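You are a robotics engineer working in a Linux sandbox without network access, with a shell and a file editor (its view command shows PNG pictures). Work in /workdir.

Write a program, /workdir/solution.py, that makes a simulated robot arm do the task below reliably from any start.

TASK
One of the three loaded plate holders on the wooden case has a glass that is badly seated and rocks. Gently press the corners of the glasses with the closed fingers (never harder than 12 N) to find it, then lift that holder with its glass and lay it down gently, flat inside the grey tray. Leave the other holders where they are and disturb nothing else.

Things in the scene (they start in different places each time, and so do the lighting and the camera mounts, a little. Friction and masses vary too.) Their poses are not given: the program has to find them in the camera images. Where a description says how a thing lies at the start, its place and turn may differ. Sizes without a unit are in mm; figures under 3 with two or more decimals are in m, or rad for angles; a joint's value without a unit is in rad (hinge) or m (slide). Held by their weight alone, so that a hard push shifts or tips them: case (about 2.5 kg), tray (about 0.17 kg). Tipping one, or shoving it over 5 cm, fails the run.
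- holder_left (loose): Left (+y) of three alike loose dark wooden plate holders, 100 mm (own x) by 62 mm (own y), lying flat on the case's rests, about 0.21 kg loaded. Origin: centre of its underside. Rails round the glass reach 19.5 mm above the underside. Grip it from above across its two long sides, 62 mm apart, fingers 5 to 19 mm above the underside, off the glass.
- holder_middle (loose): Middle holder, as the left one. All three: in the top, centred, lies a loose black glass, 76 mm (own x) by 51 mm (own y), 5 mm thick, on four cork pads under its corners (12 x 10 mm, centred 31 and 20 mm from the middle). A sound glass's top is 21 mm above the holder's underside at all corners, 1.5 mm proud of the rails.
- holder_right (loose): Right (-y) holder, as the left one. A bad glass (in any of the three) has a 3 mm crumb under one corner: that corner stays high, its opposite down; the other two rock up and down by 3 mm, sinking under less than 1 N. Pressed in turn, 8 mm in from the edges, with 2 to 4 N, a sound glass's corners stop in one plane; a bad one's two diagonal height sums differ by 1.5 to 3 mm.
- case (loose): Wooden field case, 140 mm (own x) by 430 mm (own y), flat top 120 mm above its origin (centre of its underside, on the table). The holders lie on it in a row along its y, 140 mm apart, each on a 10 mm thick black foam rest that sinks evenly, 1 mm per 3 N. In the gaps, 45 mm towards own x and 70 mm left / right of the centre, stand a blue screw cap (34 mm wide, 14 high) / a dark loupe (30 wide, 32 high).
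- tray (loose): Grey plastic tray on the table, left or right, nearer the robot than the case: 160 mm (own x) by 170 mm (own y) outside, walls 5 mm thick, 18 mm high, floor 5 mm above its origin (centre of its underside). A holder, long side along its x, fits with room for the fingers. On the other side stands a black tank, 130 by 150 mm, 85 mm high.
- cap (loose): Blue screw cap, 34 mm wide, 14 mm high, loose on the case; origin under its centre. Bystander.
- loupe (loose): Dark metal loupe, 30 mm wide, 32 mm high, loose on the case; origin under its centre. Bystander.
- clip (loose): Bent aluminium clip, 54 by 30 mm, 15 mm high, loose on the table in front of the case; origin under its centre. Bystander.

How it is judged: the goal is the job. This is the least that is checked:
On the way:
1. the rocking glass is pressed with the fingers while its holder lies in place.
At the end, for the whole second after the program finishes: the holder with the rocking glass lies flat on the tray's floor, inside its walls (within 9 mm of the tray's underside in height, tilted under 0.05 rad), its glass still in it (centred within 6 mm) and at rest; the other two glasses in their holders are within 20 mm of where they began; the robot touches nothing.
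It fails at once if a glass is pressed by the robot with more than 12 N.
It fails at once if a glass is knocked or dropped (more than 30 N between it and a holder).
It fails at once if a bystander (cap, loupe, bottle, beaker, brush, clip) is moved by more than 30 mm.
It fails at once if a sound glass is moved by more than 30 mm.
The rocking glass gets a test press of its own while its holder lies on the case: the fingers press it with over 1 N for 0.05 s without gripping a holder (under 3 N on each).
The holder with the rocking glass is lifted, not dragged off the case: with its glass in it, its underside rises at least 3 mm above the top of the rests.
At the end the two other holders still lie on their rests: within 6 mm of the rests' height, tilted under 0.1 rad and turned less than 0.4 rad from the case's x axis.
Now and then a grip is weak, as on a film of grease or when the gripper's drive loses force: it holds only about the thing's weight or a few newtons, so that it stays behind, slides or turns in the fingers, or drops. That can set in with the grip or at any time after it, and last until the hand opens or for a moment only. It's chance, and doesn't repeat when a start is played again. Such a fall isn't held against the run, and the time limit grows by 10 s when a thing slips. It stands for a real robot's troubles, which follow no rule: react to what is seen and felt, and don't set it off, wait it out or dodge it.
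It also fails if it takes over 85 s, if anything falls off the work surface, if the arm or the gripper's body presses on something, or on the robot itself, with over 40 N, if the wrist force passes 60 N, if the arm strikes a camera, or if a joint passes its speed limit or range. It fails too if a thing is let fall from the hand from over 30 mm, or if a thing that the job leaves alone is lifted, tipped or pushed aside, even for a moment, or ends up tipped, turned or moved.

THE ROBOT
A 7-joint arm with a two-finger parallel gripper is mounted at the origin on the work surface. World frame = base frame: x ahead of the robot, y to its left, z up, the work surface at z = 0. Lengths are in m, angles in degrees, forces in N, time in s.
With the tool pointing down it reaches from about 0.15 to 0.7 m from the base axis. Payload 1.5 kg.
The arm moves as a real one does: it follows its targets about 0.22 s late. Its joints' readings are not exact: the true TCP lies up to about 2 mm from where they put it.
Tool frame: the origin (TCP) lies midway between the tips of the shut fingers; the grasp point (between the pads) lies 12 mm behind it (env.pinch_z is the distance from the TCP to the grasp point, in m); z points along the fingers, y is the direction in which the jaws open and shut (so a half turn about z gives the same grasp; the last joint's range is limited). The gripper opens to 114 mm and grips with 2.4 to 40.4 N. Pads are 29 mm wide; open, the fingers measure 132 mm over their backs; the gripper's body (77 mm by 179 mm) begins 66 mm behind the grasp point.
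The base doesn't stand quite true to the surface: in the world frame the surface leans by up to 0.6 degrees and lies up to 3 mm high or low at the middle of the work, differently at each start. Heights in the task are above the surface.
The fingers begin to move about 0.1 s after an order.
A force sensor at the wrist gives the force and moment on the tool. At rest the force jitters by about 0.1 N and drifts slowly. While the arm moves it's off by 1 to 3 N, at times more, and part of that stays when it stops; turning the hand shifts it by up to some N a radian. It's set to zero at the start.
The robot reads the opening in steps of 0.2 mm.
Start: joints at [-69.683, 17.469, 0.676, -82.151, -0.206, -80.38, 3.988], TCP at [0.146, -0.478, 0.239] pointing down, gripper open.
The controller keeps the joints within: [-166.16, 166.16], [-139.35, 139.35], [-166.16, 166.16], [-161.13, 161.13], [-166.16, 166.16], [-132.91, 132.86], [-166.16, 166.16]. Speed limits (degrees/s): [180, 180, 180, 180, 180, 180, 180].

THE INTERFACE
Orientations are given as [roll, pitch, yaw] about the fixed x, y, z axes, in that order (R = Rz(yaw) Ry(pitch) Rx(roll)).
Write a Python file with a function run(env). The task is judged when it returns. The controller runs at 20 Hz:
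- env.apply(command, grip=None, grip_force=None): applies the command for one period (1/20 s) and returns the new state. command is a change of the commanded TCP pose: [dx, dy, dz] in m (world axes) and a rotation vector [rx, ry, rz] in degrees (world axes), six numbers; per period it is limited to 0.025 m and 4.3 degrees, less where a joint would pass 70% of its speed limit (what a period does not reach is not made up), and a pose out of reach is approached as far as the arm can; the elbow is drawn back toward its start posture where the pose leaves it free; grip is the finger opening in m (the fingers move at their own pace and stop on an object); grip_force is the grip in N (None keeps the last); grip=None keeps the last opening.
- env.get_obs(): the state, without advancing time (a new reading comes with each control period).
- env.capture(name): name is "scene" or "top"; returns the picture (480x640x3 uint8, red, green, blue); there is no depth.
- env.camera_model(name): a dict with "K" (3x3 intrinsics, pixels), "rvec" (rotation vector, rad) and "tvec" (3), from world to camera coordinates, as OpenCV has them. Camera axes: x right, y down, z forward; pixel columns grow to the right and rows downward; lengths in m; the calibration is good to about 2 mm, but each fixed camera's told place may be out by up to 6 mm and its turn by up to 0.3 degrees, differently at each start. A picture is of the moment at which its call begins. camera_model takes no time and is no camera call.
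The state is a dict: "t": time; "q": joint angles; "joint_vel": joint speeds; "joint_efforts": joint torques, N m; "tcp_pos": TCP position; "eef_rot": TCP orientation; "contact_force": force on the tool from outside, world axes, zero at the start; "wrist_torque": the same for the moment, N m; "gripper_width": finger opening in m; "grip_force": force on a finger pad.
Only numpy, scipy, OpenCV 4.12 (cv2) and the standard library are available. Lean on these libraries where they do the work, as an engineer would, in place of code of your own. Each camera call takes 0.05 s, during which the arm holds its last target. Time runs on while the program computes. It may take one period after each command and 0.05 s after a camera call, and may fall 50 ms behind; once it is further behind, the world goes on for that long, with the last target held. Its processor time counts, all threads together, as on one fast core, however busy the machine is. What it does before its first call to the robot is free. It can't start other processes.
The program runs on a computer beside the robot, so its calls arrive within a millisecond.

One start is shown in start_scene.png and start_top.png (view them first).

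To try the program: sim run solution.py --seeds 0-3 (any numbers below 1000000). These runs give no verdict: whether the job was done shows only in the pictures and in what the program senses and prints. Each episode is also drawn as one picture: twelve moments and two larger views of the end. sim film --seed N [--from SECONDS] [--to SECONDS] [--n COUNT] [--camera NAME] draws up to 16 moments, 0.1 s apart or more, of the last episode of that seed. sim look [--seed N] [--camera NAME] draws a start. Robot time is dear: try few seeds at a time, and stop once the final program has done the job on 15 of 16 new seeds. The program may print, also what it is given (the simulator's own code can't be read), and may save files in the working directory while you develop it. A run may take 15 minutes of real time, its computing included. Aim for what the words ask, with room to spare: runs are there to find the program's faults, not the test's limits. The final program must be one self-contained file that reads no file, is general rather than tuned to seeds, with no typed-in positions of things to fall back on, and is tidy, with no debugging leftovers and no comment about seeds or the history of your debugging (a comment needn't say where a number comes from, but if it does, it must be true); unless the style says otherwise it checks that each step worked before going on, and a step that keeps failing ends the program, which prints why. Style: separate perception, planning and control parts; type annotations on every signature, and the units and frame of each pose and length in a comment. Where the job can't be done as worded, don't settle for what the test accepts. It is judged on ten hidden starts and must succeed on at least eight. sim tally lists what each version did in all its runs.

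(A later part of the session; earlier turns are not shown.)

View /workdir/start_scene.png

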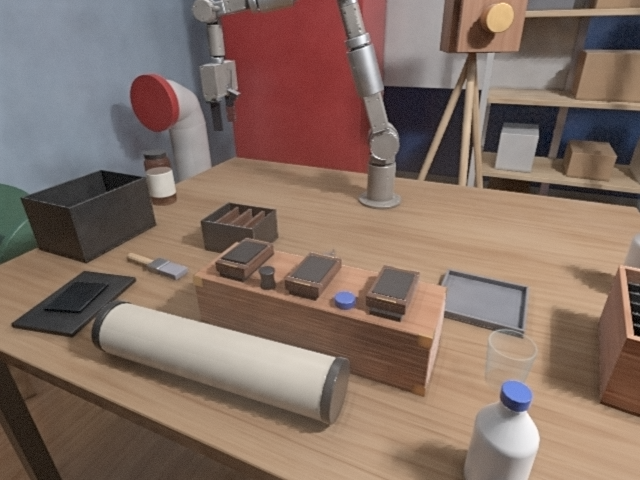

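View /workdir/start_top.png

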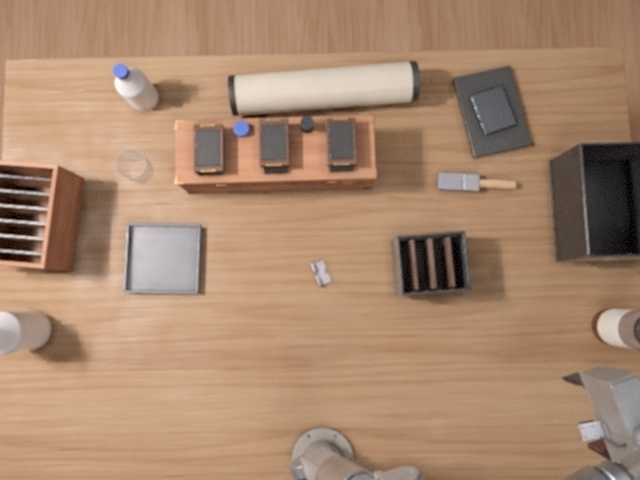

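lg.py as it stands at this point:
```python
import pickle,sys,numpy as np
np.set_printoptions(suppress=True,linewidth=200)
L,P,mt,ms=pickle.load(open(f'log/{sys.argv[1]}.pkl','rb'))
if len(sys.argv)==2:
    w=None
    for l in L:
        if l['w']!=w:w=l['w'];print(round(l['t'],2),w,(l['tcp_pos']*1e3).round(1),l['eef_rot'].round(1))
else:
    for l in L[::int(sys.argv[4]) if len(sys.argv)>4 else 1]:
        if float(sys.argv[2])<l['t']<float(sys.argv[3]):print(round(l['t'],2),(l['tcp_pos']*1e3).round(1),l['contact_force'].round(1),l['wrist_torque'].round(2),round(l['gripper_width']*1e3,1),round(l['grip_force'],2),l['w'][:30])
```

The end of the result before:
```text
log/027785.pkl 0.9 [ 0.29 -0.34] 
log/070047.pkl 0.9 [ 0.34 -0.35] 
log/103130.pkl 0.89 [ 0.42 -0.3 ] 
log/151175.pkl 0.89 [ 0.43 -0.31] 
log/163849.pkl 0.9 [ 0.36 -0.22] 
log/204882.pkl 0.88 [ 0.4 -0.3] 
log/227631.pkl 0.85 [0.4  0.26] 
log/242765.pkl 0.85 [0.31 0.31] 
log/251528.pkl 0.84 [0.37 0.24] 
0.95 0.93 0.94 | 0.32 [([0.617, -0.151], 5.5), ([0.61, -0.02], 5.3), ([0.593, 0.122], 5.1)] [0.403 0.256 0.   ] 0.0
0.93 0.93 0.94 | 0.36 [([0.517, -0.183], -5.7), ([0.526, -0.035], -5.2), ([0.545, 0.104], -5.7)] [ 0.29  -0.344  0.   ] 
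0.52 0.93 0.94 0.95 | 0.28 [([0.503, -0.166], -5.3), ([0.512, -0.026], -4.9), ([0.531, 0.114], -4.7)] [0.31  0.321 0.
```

```bash
cd /workdir; cat > inj_tail.py <<'E'

_mv=Arm.move
def _inject(cond, mode):
    st={'n':0,'on':False}
    _step=Arm.step;_c=globals()['carry_to_tray']
    def carry(arm,h,case,tray):
        st['on']=True;st['tray']=tray;st['h']=h
        try:return _c(arm,h,case,tray)
        finally:st['on']=False
    globals()['carry_to_tray']=carry
    def step(self,pose):
        if (st['n']==0 and st['on'] and cond(self.pos,st)) or 0<st['n']<5:
            st['n']+=1;g=self.grip
            if st['n']==1:print('INJECT',self.state['t'],self.pos.round(3))
            self.grip=mode;_step(self,pose);self.grip=g
        else:_step(self,pose)
    Arm.step=step
E
mk(){ (cat solution.py inj_tail.py; echo "$2"; cat wrap_tail.py) > $1.py; }
mk injA "_inject(lambda p,s: s['h'].pos[0]-p[0]>0.135, .064)
_fr=find_rocking
def find_rocking(arm,row):
    print('far',twist(press_corners(arm,row[2],.012)),arm.state['q'].round());return _fr(arm,row)"
mk injB "_inject(lambda p,s: np.linalg.norm((p-s['tray'].pos)[:2])<0.085, .064)"
mk injC "_inject(lambda p,s: s['h'].pos[0]-p[0]>0.025, .064)"
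sim run injA.py --seeds 7 & sim run injB.py --seeds 10 & sim run injC.py --seeds 8; wait
```

```text
seed 8: ran (29.55 s, 1.9 s of it while the program computed)
  peaks (forces smoothed over 0.04 s; joint_speed as a share of its limit): {'wrist_N': 3.5, 'joint_speed': 0.28}
  printed:
    shift [5.3 4.3 0. ] [[0.508, -0.145], [0.498, -0.002], [0.506, 0.138]]
    right glass: diagonals differ by 2.04 mm
    INJECT 23.1833 [ 0.486 -0.139  0.158]
    the holder slipped on the way
    giving up: cannot see the holder lying face up with its glass in it
    log 242765
seed 8 drawn, picture: /workdir/pics/film_24_8.png
1 run
seed 10: ran (65.26 s, 3.16 s of it while the program computed)
  peaks (forces smoothed over 0.04 s; joint_speed as a share of its limit): {'wrist_N': 4.11, 'joint_speed': 0.39}
  printed:
    shift [ 3.5 -0.7  0. ] [[0.654, -0.168], [0.661, -0.027], [0.673, 0.103]]
    right glass: diagonals differ by 1.86 mm
    the grip is weak: putting the holder back to grip it again
    INJECT 28.6167 [ 0.466 -0.246  0.066]
    the holder slipped on the way
    seen 33.3 [ 0.473 -0.275  0.   ] 2.4 others moved [(0.0, -0.1), (0.1, 0.1)]
    the holder is not between the fingers
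    seen 46.1 [ 0.471 -0.272  0.   ] 5.8 others moved [(0.0, -0.0), (0.0, 0.1)]
    the holder is not between the fingers
    seen 55.1 [ 0.47 -0.27  0.  ] 6.7 others moved [(0.1, -0.1), (0.0, 0.0)]
    the holder is not between the fingers
    seen 64.0 [ 0.47 -0.27  0.  ] 6.7 others moved [(0.1, -0.1), (0.1, 0.1)]
    giving up: the holder is not in the tray after 4 attempts
    log 151175
seed 10 drawn, picture: /workdir/pics/film_25_10.png
1 run
seed 7: stopped at 85.00 s: out of time (85.0 s, 2.3 s of it while the program computed)
  peaks (forces smoothed over 0.04 s; joint_speed as a share of its limit): {'wrist_N': 16.89, 'joint_speed': 0.46}
  printed:
    shift [3.5 0.8 0. ] [[0.647, -0.072], [0.666, 0.068], [0.663, 0.212]]
    far 6.5868704266225375e-06 [ 20.  44.   7. -53.  -5. -84.  28.]
    right glass: diagonals differ by 0.14 mm
    middle glass: diagonals differ by 1.74 mm
    INJECT 52.025 [0.534 0.069 0.163]
    the holder slipped on the way
    seen 56.2 [0.565 0.047 0.   ] 87.0 others moved [(0.2, 0.2), (0.2, -0.0)]
    the fingers met something beside the holder
    seen 69.0 [0.563 0.047 0.   ] 86.5 others moved [(37.3, 1.3), (30.5, 1.4)]
    the fingers met something beside the holder
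    seen 80.3 [0.563 0.047 0.   ] 86.7 others moved [(37.3, 1.3), (30.5, 1.4)]
seed 7 drawn, picture: /workdir/pics/film_26_7.png
1 run
```

View /workdir/pics/film_24_8.png

View /workdir/pics/film_25_10.png

View /workdir/pics/film_26_7.png

```bash
cd /workdir; python3 lg.py 151175 21.5 26 2; python3 lg.py 151175 38 43 3; python3 lg.py 242765 22.8 24
```

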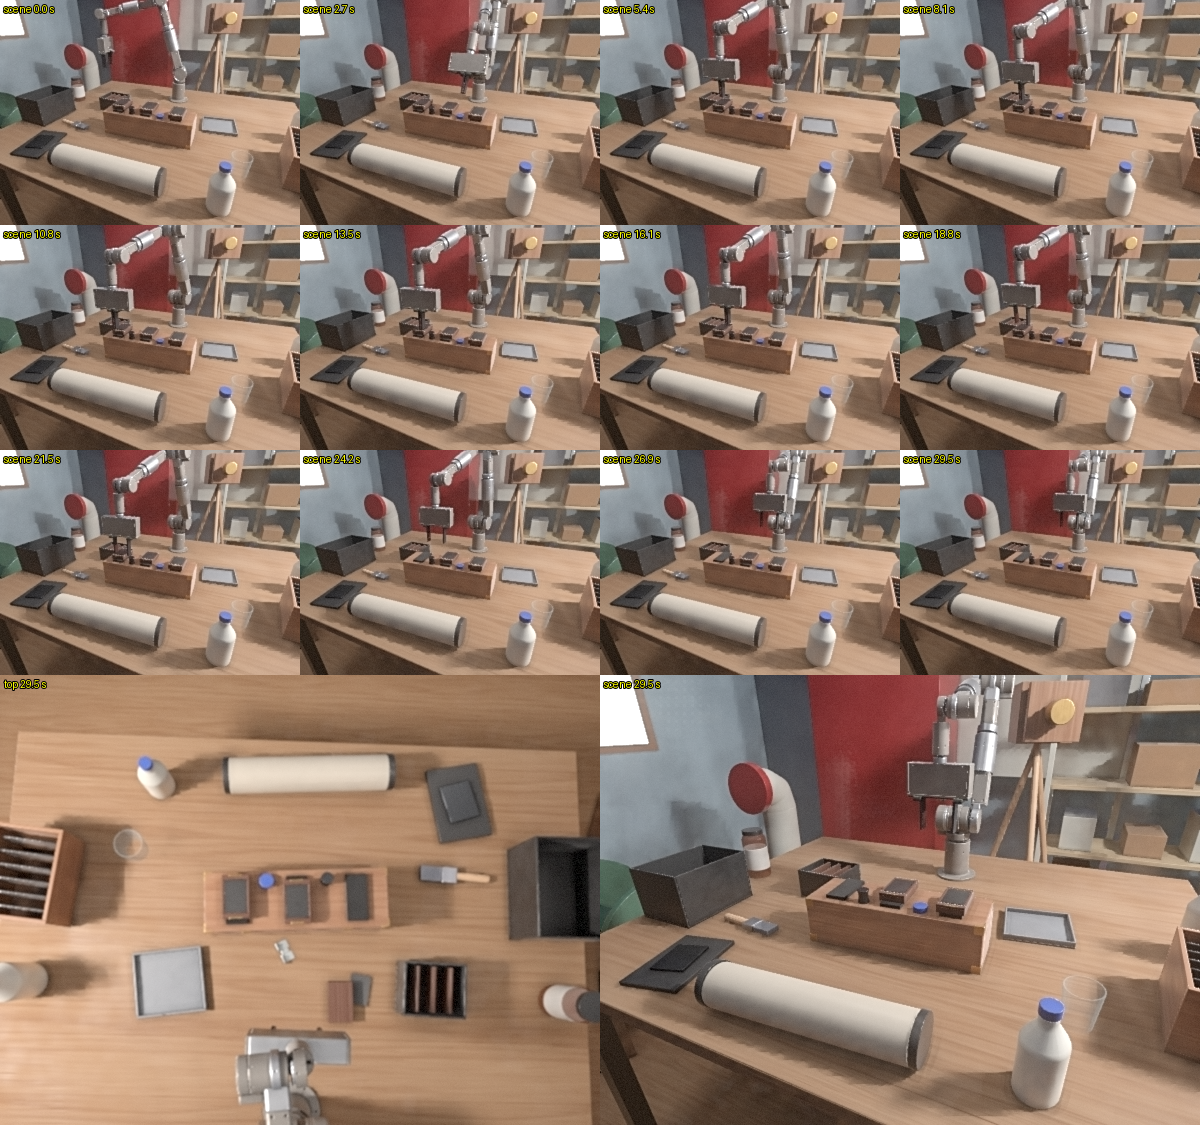

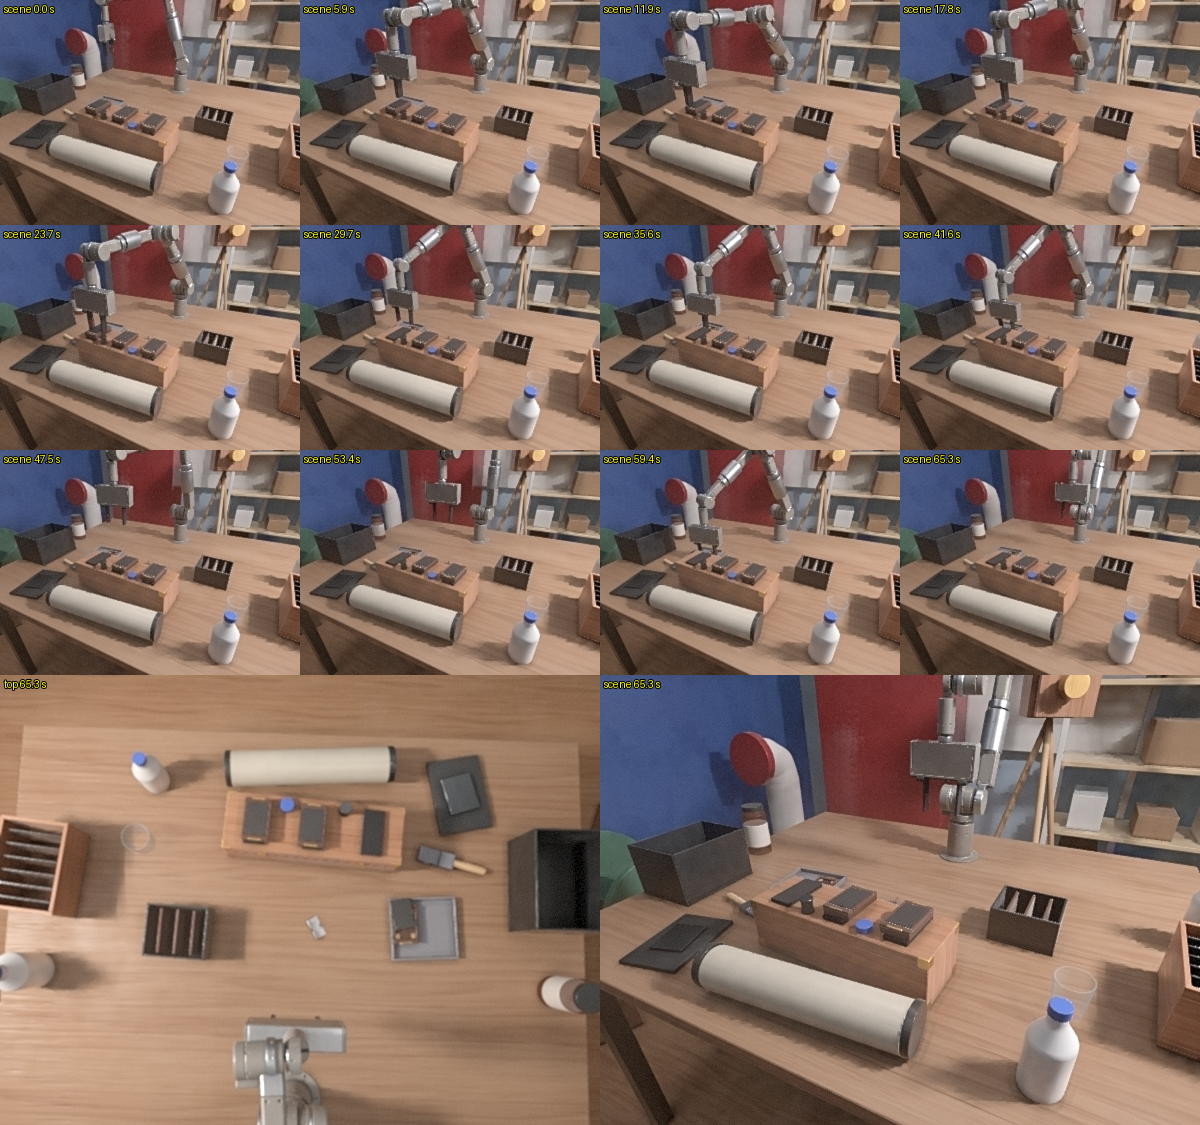

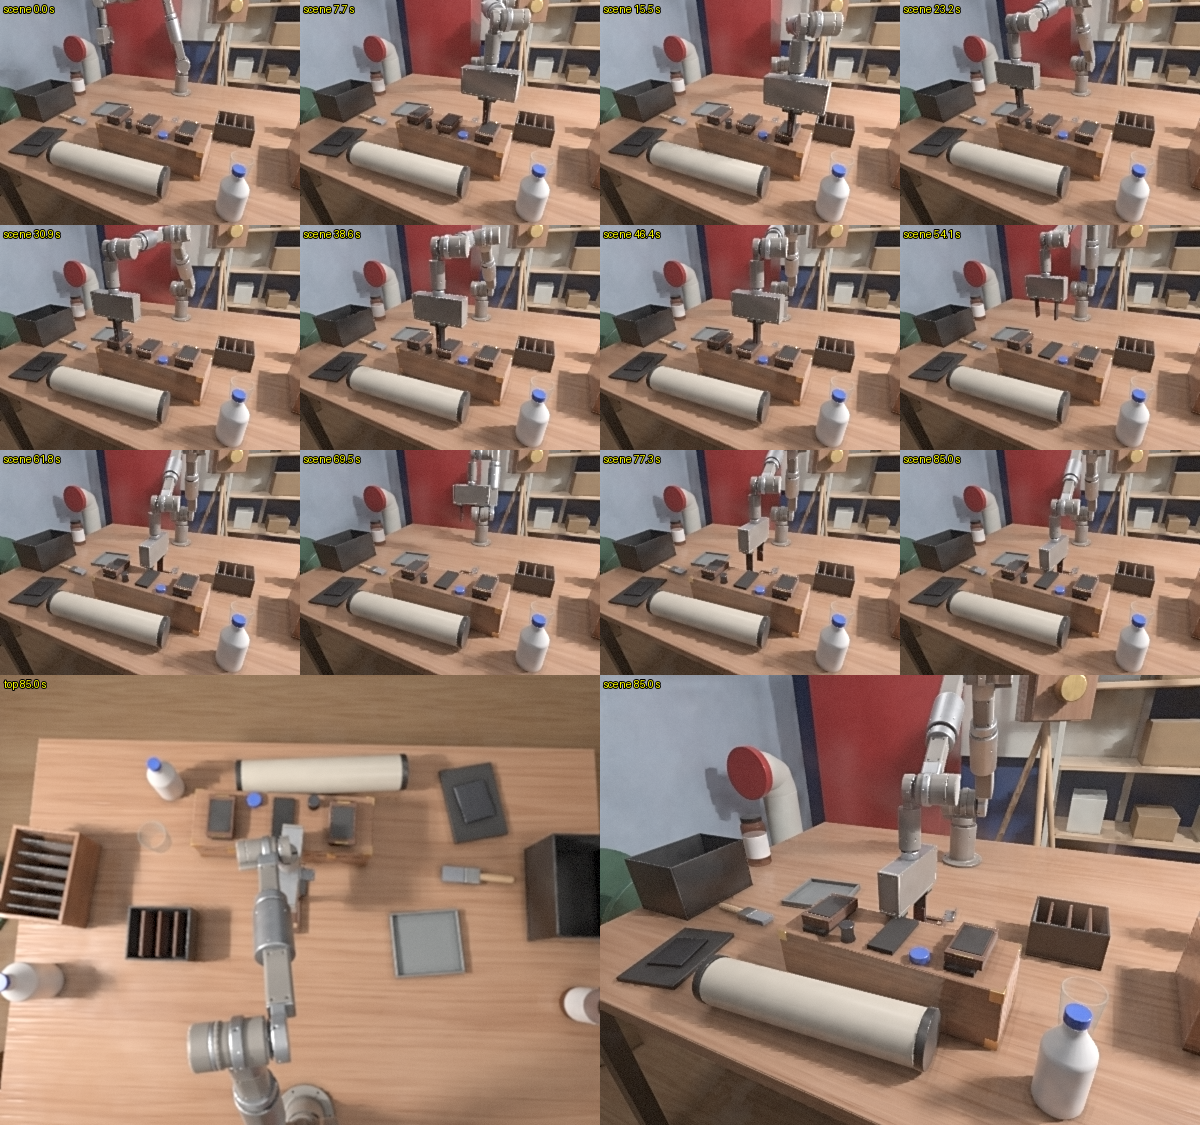

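```text
21.52 [ 657.7 -167.9  165.8] [ 0.6 -1.  -0.5] [ 0.05 -0.01  0.03] 84.0 0.0 step<move<lower<pick
21.62 [ 658.7 -168.4  165.1] [-0.2 -0.5  0.2] [ 0.01 -0.    0.  ] 84.0 0.0 step<move<lower<pick
21.72 [ 658.9 -168.4  162.2] [ 1.1 -0.7 -1. ] [ 0.03 -0.01  0.03] 84.0 0.0 step<move<lower<pick
21.82 [ 658.5 -168.1  158.7] [ 0.3 -1.  -0.8] [ 0.04 -0.02  0.04] 84.0 0.0 step<move<lower<pick
21.92 [ 658.  -168.3  155.4] [ 0.2 -1.6  0.3] [ 0.03 -0.    0.04] 84.0 0.0 step<move<lower<pick
22.02 [ 657.7 -168.5  152.3] [ 0.6 -1.1 -0.6] [ 0.03 -0.01  0.02] 84.0 0.0 step<move<lower<pick
22.12 [ 657.5 -168.7  149.2] [ 0.4 -1.3  0.3] [0.03 0.01 0.04] 84.0 0.0 step<move<lower<pick
22.22 [ 657.4 -168.8  146.2] [ 0.  -0.8 -0.1] [ 0.02 -0.    0.02] 84.0 0.0 step<move<lower<pick
22.32 [ 657.3 -168.9  143.2] [ 0.4 -0.8  0.8] [ 0.04 -0.    0.02] 84.0 0.0 step<move<lower<pick
22.42 [ 657.2 -169.   140.4] [ 0.4 -0.9 -0. ] [ 0.03 -0.01  0.03] 84.0 0.0 step<move<lower<pick
22.52 [ 657.2 -169.   138.6] [ 0.5 -1.2 -0.3] [ 0.03 -0.    0.04] 84.0 0.0 step<hold<settle<pick
22.62 [ 657.2 -169.1  137.7] [-0.1 -0.7 -0. ] [ 0.02 -0.01  0.02] 84.0 0.0 step<hold<settle<pick
22.72 [ 657.2 -169.1  137.4] [ 0.2 -0.8 -0. ] [ 0.03 -0.02  0.03] 84.0 0.0 step<settle<pick<do_job
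22.82 [ 657.2 -169.1  137.2] [ 0.2 -0.8 -0.1] [ 0.03 -0.01  0.03] 84.0 0.0 step<hold<set_fingers<pick
22.92 [ 657.2 -169.1  137.1] [ 0.  -1.  -0.1] [ 0.03 -0.01  0.02] 77.0 0.0 step<hold<set_fingers<pick
23.02 [ 657.2 -169.1  137.1] [ 0.2 -0.9 -0. ] [ 0.03 -0.02  0.03] 66.2 0.0 step<hold<set_fingers<pick
23.12 [ 657.2 -169.4  137.1] [ 0.2 -0.8  0.1] [ 0.08 -0.01  0.03] 61.8 24.96 step<hold<set_fingers<pick
23.22 [ 657.2 -169.3  137.1] [ 0.1 -1.3  0. ] [-0.02  0.    0.02] 61.8 24.97 step<move<pick<do_job
23.32 [ 657.2 -169.3  137.1] [ 0.1 -0.9  0.2] [ 0.05 -0.02  0.02] 62.0 9.17 step<hold<lower<pick
23.42 [ 657.2 -169.3  137.1] [ 0.  -1.1  0.1] [-0.01  0.01  0.02] 62.0 8.34 step<hold<lower<pick
23.52 [ 657.2 -169.3  137.1] [ 0.1 -0.9  0.1] [ 0.05 -0.    0.07] 62.0 8.33 step<move<lower<pick
23.62 [ 657.2 -169.3  137.1] [ 0.1 -1.3  0.2] [0.   0.01 0.06] 62.0 8.33 step<move<lower<pick
23.72 [ 657.2 -169.3  137.1] [ 0.2 -1.  -0.1] [ 0.02 -0.    0.07] 62.0 8.33 step<hold<pick<do_job
23.82 [ 657.2 -169.3  137.1] [ 0.1 -1.1  0.1] [0.02 0.   0.06] 62.0 8.33 step<hold<pick<do_job
23.92 [ 657.2 -169.3  137.1] [ 0.2 -1.1 -0.1] [0.01 0.   0.07] 62.0 8.33 step<hold<set_fingers<pick
24.02 [ 657.3 -168.9  137.1] [ 0.3 -0.8  0.1] [ 0.03 -0.01  0.02] 69.0 0.0 step<hold<set_fingers<pick
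24.12 [ 657.4 -168.5  137.1] [ 0.3 -0.6  0.4] [ 0.03 -0.02  0.02] 79.6 0.0 step<hold<set_fingers<pick
24.22 [ 657.5 -168.   137.1] [ 0.2 -0.9 -0. ] [ 0.02 -0.01  0.03] 83.4 0.0 step<hold<set_fingers<pick
24.32 [ 657.7 -167.4  137.1] [ 0.6 -1.2  0.3] [ 0.02 -0.01  0.04] 84.0 0.0 step<hold<set_fingers<pick
24.42 [ 657.8 -166.7  137.1] [ 0.1 -1.   0.2] [-0.    0.01  0.02] 84.0 0.0 step<hold<lower<pick
24.52 [ 657.8 -166.7  137.1] [ 0.3 -1.4  0. ] [ 0.02 -0.01  0.03] 84.0 0.0 step<hold<lower<pick
24.62 [ 657.9 -166.7  137.1] [ 0.3 -1.   0.2] [ 0.03 -0.01  0.04] 84.0 0.0 step<move<lower<pick
24.72 [ 657.9 -166.6  137.1] [ 0.4 -1.   0.1] [ 0.02 -0.    0.03] 84.0 0.0 step<move<lower<pick
24.82 [ 657.9 -166.6  137.1] [ 0.2 -0.8  0.1] [ 0.04 -0.    0.04] 84.0 0.0 step<hold<settle<pick
24.92 [ 657.8 -166.7  137.1] [ 0.2 -0.9  0.1] [ 0.02 -0.    0.02] 84.0 0.0 step<hold<settle<pick
25.02 [ 657.9 -166.6  137.1] [ 0.2 -0.8  0.1] [0.03 0.   0.03] 84.0 0.0 step<hold<set_fingers<pick
25.12 [ 657.9 -166.6  137.1] [ 0.3 -0.7  0.1] [ 0.02 -0.01  0.03] 81.6 0.0 step<hold<set_fingers<pick
25.22 [ 657.9 -166.7  137.1] [ 0.2 -0.8  0. ] [ 0.02 -0.02  0.02] 71.8 0.0 step<hold<set_fingers<pick
25.32 [ 657.7 -168.1  137.1] [ 0.3 -2.4 -0.2] [-0.22 -0.    0.04] 61.8 25.0 step<hold<set_fingers<pick
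25.42 [ 657.5 -168.6  137.1] [ 0.4 -0.5  0.2] [ 0.08 -0.04  0.02] 61.8 24.99 step<hold<set_fingers<pick
25.52 [ 657.5 -168.5  137.1] [ 0.3 -1.6  0.2] [-0.15 -0.01  0.02] 61.8 24.99 step<move<pick<do_job
25.62 [ 657.5 -168.5  137.1] [ 0.9 -0.7 -0.1] [-0.   -0.07  0.02] 61.8 24.99 step<move<pick<do_job
25.72 [ 657.5 -168.5  137.1] [ 0.9 -1.6 -0.3] [-0.13 -0.23  0.03] 61.8 24.99 step<move<pick<do_job
25.82 [ 656.3 -168.2  137.4] [ 1.2 -1.2 -0.7] [-0.09 -0.28  0.03] 61.8 24.99 step<move<pick<do_job
25.92 [ 653.7 -167.3  138.6] [-0.2 -1.3 -2.3] [0.04 0.01 0.02] 61.8 25.0 step<move<pick<do_job
38.01 [ 473.2 -275.1   29.9] [ 0.4 -0.6  1.1] [ 0.05 -0.    0.01] 0.4 0.73 step<advance<press<feel_height
38.16 [ 473.2 -275.1   29.8] [ 0.1 -1.1  2.5] [ 0.03 -0.01  0.02] 0.4 1.26 step<advance<press<feel_height
38.31 [ 473.2 -275.1   29.8] [ 0.2 -0.8  3.5] [ 0.05 -0.01  0.02] 0.4 1.86 step<move<feel_height<do_job
38.46 [ 473.2 -275.1   29.8] [ 0.1 -0.9  4.1] [ 0.04 -0.02  0.03] 0.4 2.1 step<move<feel_height<do_job
38.61 [ 468.8 -272.5   31.3] [-0.5 -0.5  0.1] [0.08 0.06 0.03] 0.4 0.0 step<move<travel<pick
38.76 [ 471.7 -274.2   35.8] [-0.  -0.6 -0.6] [ 0.03 -0.02  0.04] 7.4 0.0 step<move<travel<pick
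38.91 [ 472.8 -274.9   39.9] [ 0.2 -0.5 -0.5] [ 0.04 -0.02  0.01] 23.8 0.0 step<move<travel<pick
39.06 [ 473.2 -275.1   43. ] [-0.  -1.  -0.1] [0.02 0.   0.03] 40.8 0.0 step<hold<set_fingers<pick
39.21 [ 473.2 -275.1   44.1] [ 0.2 -0.9  0. ] [ 0.01 -0.01  0.02] 57.6 0.0 step<hold<set_fingers<pick
39.36 [ 473.2 -275.1   44.5] [-0.1 -0.9 -0.1] [ 0.01 -0.01  0.01] 74.6 0.0 step<hold<set_fingers<pick
39.51 [ 473.2 -275.1   44.6] [ 0.  -1.   0.1] [ 0.03 -0.02  0.01] 83.6 0.0 step<hold<set_fingers<pick
39.66 [ 473.3 -275.2   44.6] [-0.1 -0.8 -0.2] [ 0.02 -0.01  0.02] 84.0 0.0 step<hold<set_fingers<pick
39.81 [ 473.4 -275.2   44.7] [ 0.1 -0.9 -0.1] [ 0.02 -0.02  0.02] 84.0 0.0 step<hold<lower<pick
39.96 [ 473.4 -275.2   44.7] [-0.1 -0.7 -0.1] [ 0.02 -0.01  0.01] 84.0 0.0 step<move<lower<pick
40.11 [ 473.6 -275.3   44.7] [ 0.1 -1.3  0.1] [0.03 0.01 0.03] 84.0 0.0 step<move<lower<pick
40.26 [ 475.2 -276.1   44.5] [ 0.1 -1.1  0.4] [ 0.03 -0.02  0.02] 84.0 0.0 step<move<lower<pick
40.41 [ 474.6 -275.8   39.7] [-0.  -1.3  0.5] [ 0.04 -0.01  0.03] 84.0 0.0 step<move<lower<pick
40.56 [ 473.7 -275.4   33.6] [ 0.5 -0.1  0.2] [ 0.01 -0.    0.01] 84.0 0.0 step<move<lower<pick
40.71 [ 473.4 -275.2   28.2] [ 0.6 -0.5  0.4] [0.03 0.   0.02] 84.0 0.0 step<move<lower<pick
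40.86 [ 473.3 -275.2   23.3] [ 0.5 -1.2  0.3] [ 0.03 -0.    0.03] 84.0 0.0 step<move<lower<pick
41.01 [ 473.2 -275.1   19. ] [-0.2 -1.  -0.2] [0.03 0.   0.03] 84.0 0.0 step<move<lower<pick
41.16 [ 473.2 -275.1   16.6] [ 0.  -1.1  0.2] [ 0.01 -0.01  0.01] 84.0 0.0 step<hold<settle<pick
41.31 [ 473.2 -275.1   15.9] [ 0.2 -1.1 -0.1] [ 0.03 -0.01  0.02] 84.0 0.0 step<settle<pick<do_job
41.46 [ 473.3 -275.1   15.8] [ 0.2 -1.2 -0.1] [ 0.02 -0.01  0.03] 81.6 0.0 step<hold<set_fingers<pick
41.61 [ 472.8 -271.7   15.6] [-3.1  1.9  5.2] [ 0.01  0.35 -0.39] 66.6 25.46 step<hold<set_fingers<pick
41.76 [ 474.  -273.5   15.7] [ 0.8 -0.7  3.6] [ 0.22 -0.03  0.04] 66.4 25.0 step<hold<set_fingers<pick
41.91 [ 474.  -273.6   15.7] [1.  0.1 3.3] [ 0.32 -0.12  0.1 ] 66.4 25.0 step<hold<set_fingers<withdraw
42.06 [ 472.8 -276.1   15.3] [ 0.5 -0.7  0.2] [ 0.05 -0.03  0.03] 78.6 0.0 step<hold<set_fingers<withdraw
42.21 [ 471.9 -277.6   15.4] [-0.  -1.4  0.5] [0.01 0.01 0.03] 83.8 0.0 step<hold<set_fingers<withdraw
42.36 [ 472.6 -276.2   15.3] [ 0.5 -1.3 -0.3] [ 0.04 -0.02  0.03] 84.0 0.0 step<hold<set_fingers<withdraw
42.51 [ 472.9 -275.3   15.4] [-0.  -1.2  0.2] [ 0.02 -0.01  0.03] 84.0 0.0 step<move<withdraw<do_job
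42.66 [ 472.  -274.3   15.4] [ 0.2 -1.2 -0.7] [ 0.02 -0.01  0.02] 84.0 0.0 step<move<withdraw<do_job
42.81 [ 471.4 -273.8   20.9] [ 0.4 -0.1  0. ] [ 0.03 -0.01  0.02] 84.0 0.0 step<move<withdraw<do_job
42.96 [ 473.1 -274.5   27.1] [ 0.1 -0.8  0.2] [ 0.02 -0.01  0.03] 84.0 0.0 step<move<withdraw<do_job
22.83 [ 511.3 -141.8  157.8] [ 1.8 -0.1 -2.9] [ 0.03 -0.03 -0.03] 61.8 25.0 step<move<carry_to_tray<carry
22.88 [ 511.4 -141.7  158.7] [ 2.3  0.4 -2.2] [ 0.03 -0.01 -0.02] 61.8 25.0 step<move<carry_to_tray<carry
22.93 [ 511.  -141.6  159.1] [ 3.6  0.2 -1.7] [-0.01 -0.14 -0.02] 61.8 25.0 step<move<carry_to_tray<carry
22.98 [ 507.9 -140.9  158.9] [ 3.3  0.6 -3.1] [ 0.06 -0.05 -0.03] 61.8 25.0 step<move<carry_to_tray<carry
23.03 [ 503.8 -140.3  158.5] [ 3.   0.5 -3.5] [ 0.02 -0.07 -0.02] 61.8 25.0 step<move<carry_to_tray<carry
23.08 [ 498.7 -139.8  158.3] [ 2.6 -0.4 -2.4] [ 0.02 -0.07 -0.02] 61.8 25.0 step<move<carry_to_tray<carry
23.13 [ 492.4 -139.2  158.2] [ 2.7 -0.5 -1.2] [ 0.03 -0.04 -0.03] 61.8 25.0 step<move<carry_to_tray<carry
23.18 [ 485.6 -138.7  158.3] [ 1.4  0.5 -1.9] [ 0.09 -0.07 -0.02] 61.8 24.99 step<move<carry_to_tray<carry
23.23 [ 477.6 -139.2  158.4] [ 1.8  0.2 -1.4] [ 0.04 -0.05 -0.01] 61.8 25.0 step<move<carry_to_tray<carry
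23.28 [ 468.9 -140.1  158.6] [ 2.6  0.2 -1.8] [ 0.01 -0.02 -0.03] 61.8 25.0 step<move<carry_to_tray<carry
23.33 [ 459.9 -141.   159.2] [ 1.3 -1.6 -1. ] [ 0.03 -0.01 -0.03] 63.2 0.0 step<move<carry_to_tray<carry
23.38 [ 450.9 -141.9  159.7] [ 2.6 -0.4  0.5] [ 0.02 -0.05 -0.03] 63.8 0.0 step<move<carry_to_tray<carry
23.43 [ 441.3 -142.5  160. ] [1.4 0.6 0.3] [ 0.03 -0.01 -0.02] 63.8 0.0 step<move<carry_to_tray<carry
23.48 [ 431.7 -143.1  160.1] [ 2.8  0.4 -0. ] [ 0.02 -0.01 -0.02] 64.0 0.0 step<move<carry_to_tray<carry
23.53 [ 422.1 -143.7  160.2] [ 1.8 -0.8 -0.1] [ 0.03 -0.   -0.02] 64.0 0.0 step<move<carry_to_tray<carry
23.58 [ 412.5 -144.1  160.2] [0.9 0.3 2.4] [ 0.03 -0.01 -0.03] 61.6 0.0 step<move<carry_to_tray<carry
23.63 [ 403.  -144.5  160.3] [ 1.6  0.2 -0.5] [ 0.01  0.01 -0.02] 58.0 0.0 step<move<carry_to_tray<carry
23.68 [ 393.8 -144.2  160.3] [1.8 0.4 0.7] [-0.01  0.01 -0.02] 56.8 0.0 step<hold<set_fingers<withdraw
23.73 [ 384.8 -142.5  160.5] [1.8 1.6 0.1] [ 0.03  0.15 -0.03] 56.2 0.0 step<hold<set_fingers<withdraw
23.78 [ 379.7 -140.9  160.3] [ 3.2 -0.1 -0.2] [-0.03  0.07 -0.03] 58.8 0.0 step<hold<set_fingers<withdraw
23.83 [ 376.7 -138.8  160.1] [ 2.7 -1.4 -1.2] [-0.02  0.03 -0.03] 63.2 0.0 step<hold<set_fingers<withdraw
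23.88 [ 374.9 -136.4  159.6] [ 1.9 -0.7 -0.7] [ 0.01  0.04 -0.04] 68.4 0.0 step<hold<set_fingers<withdraw
23.93 [ 374.1 -133.9  159. ] [ 2.3  0.1 -0.1] [ 0.01 -0.01 -0.01] 74.0 0.0 step<hold<set_fingers<withdraw
23.98 [ 373.3 -131.9  158.6] [ 2.5  2.  -0.2] [ 0.22 -0.06 -0.02] 79.6 0.0 step<hold<set_fingers<withdraw
```

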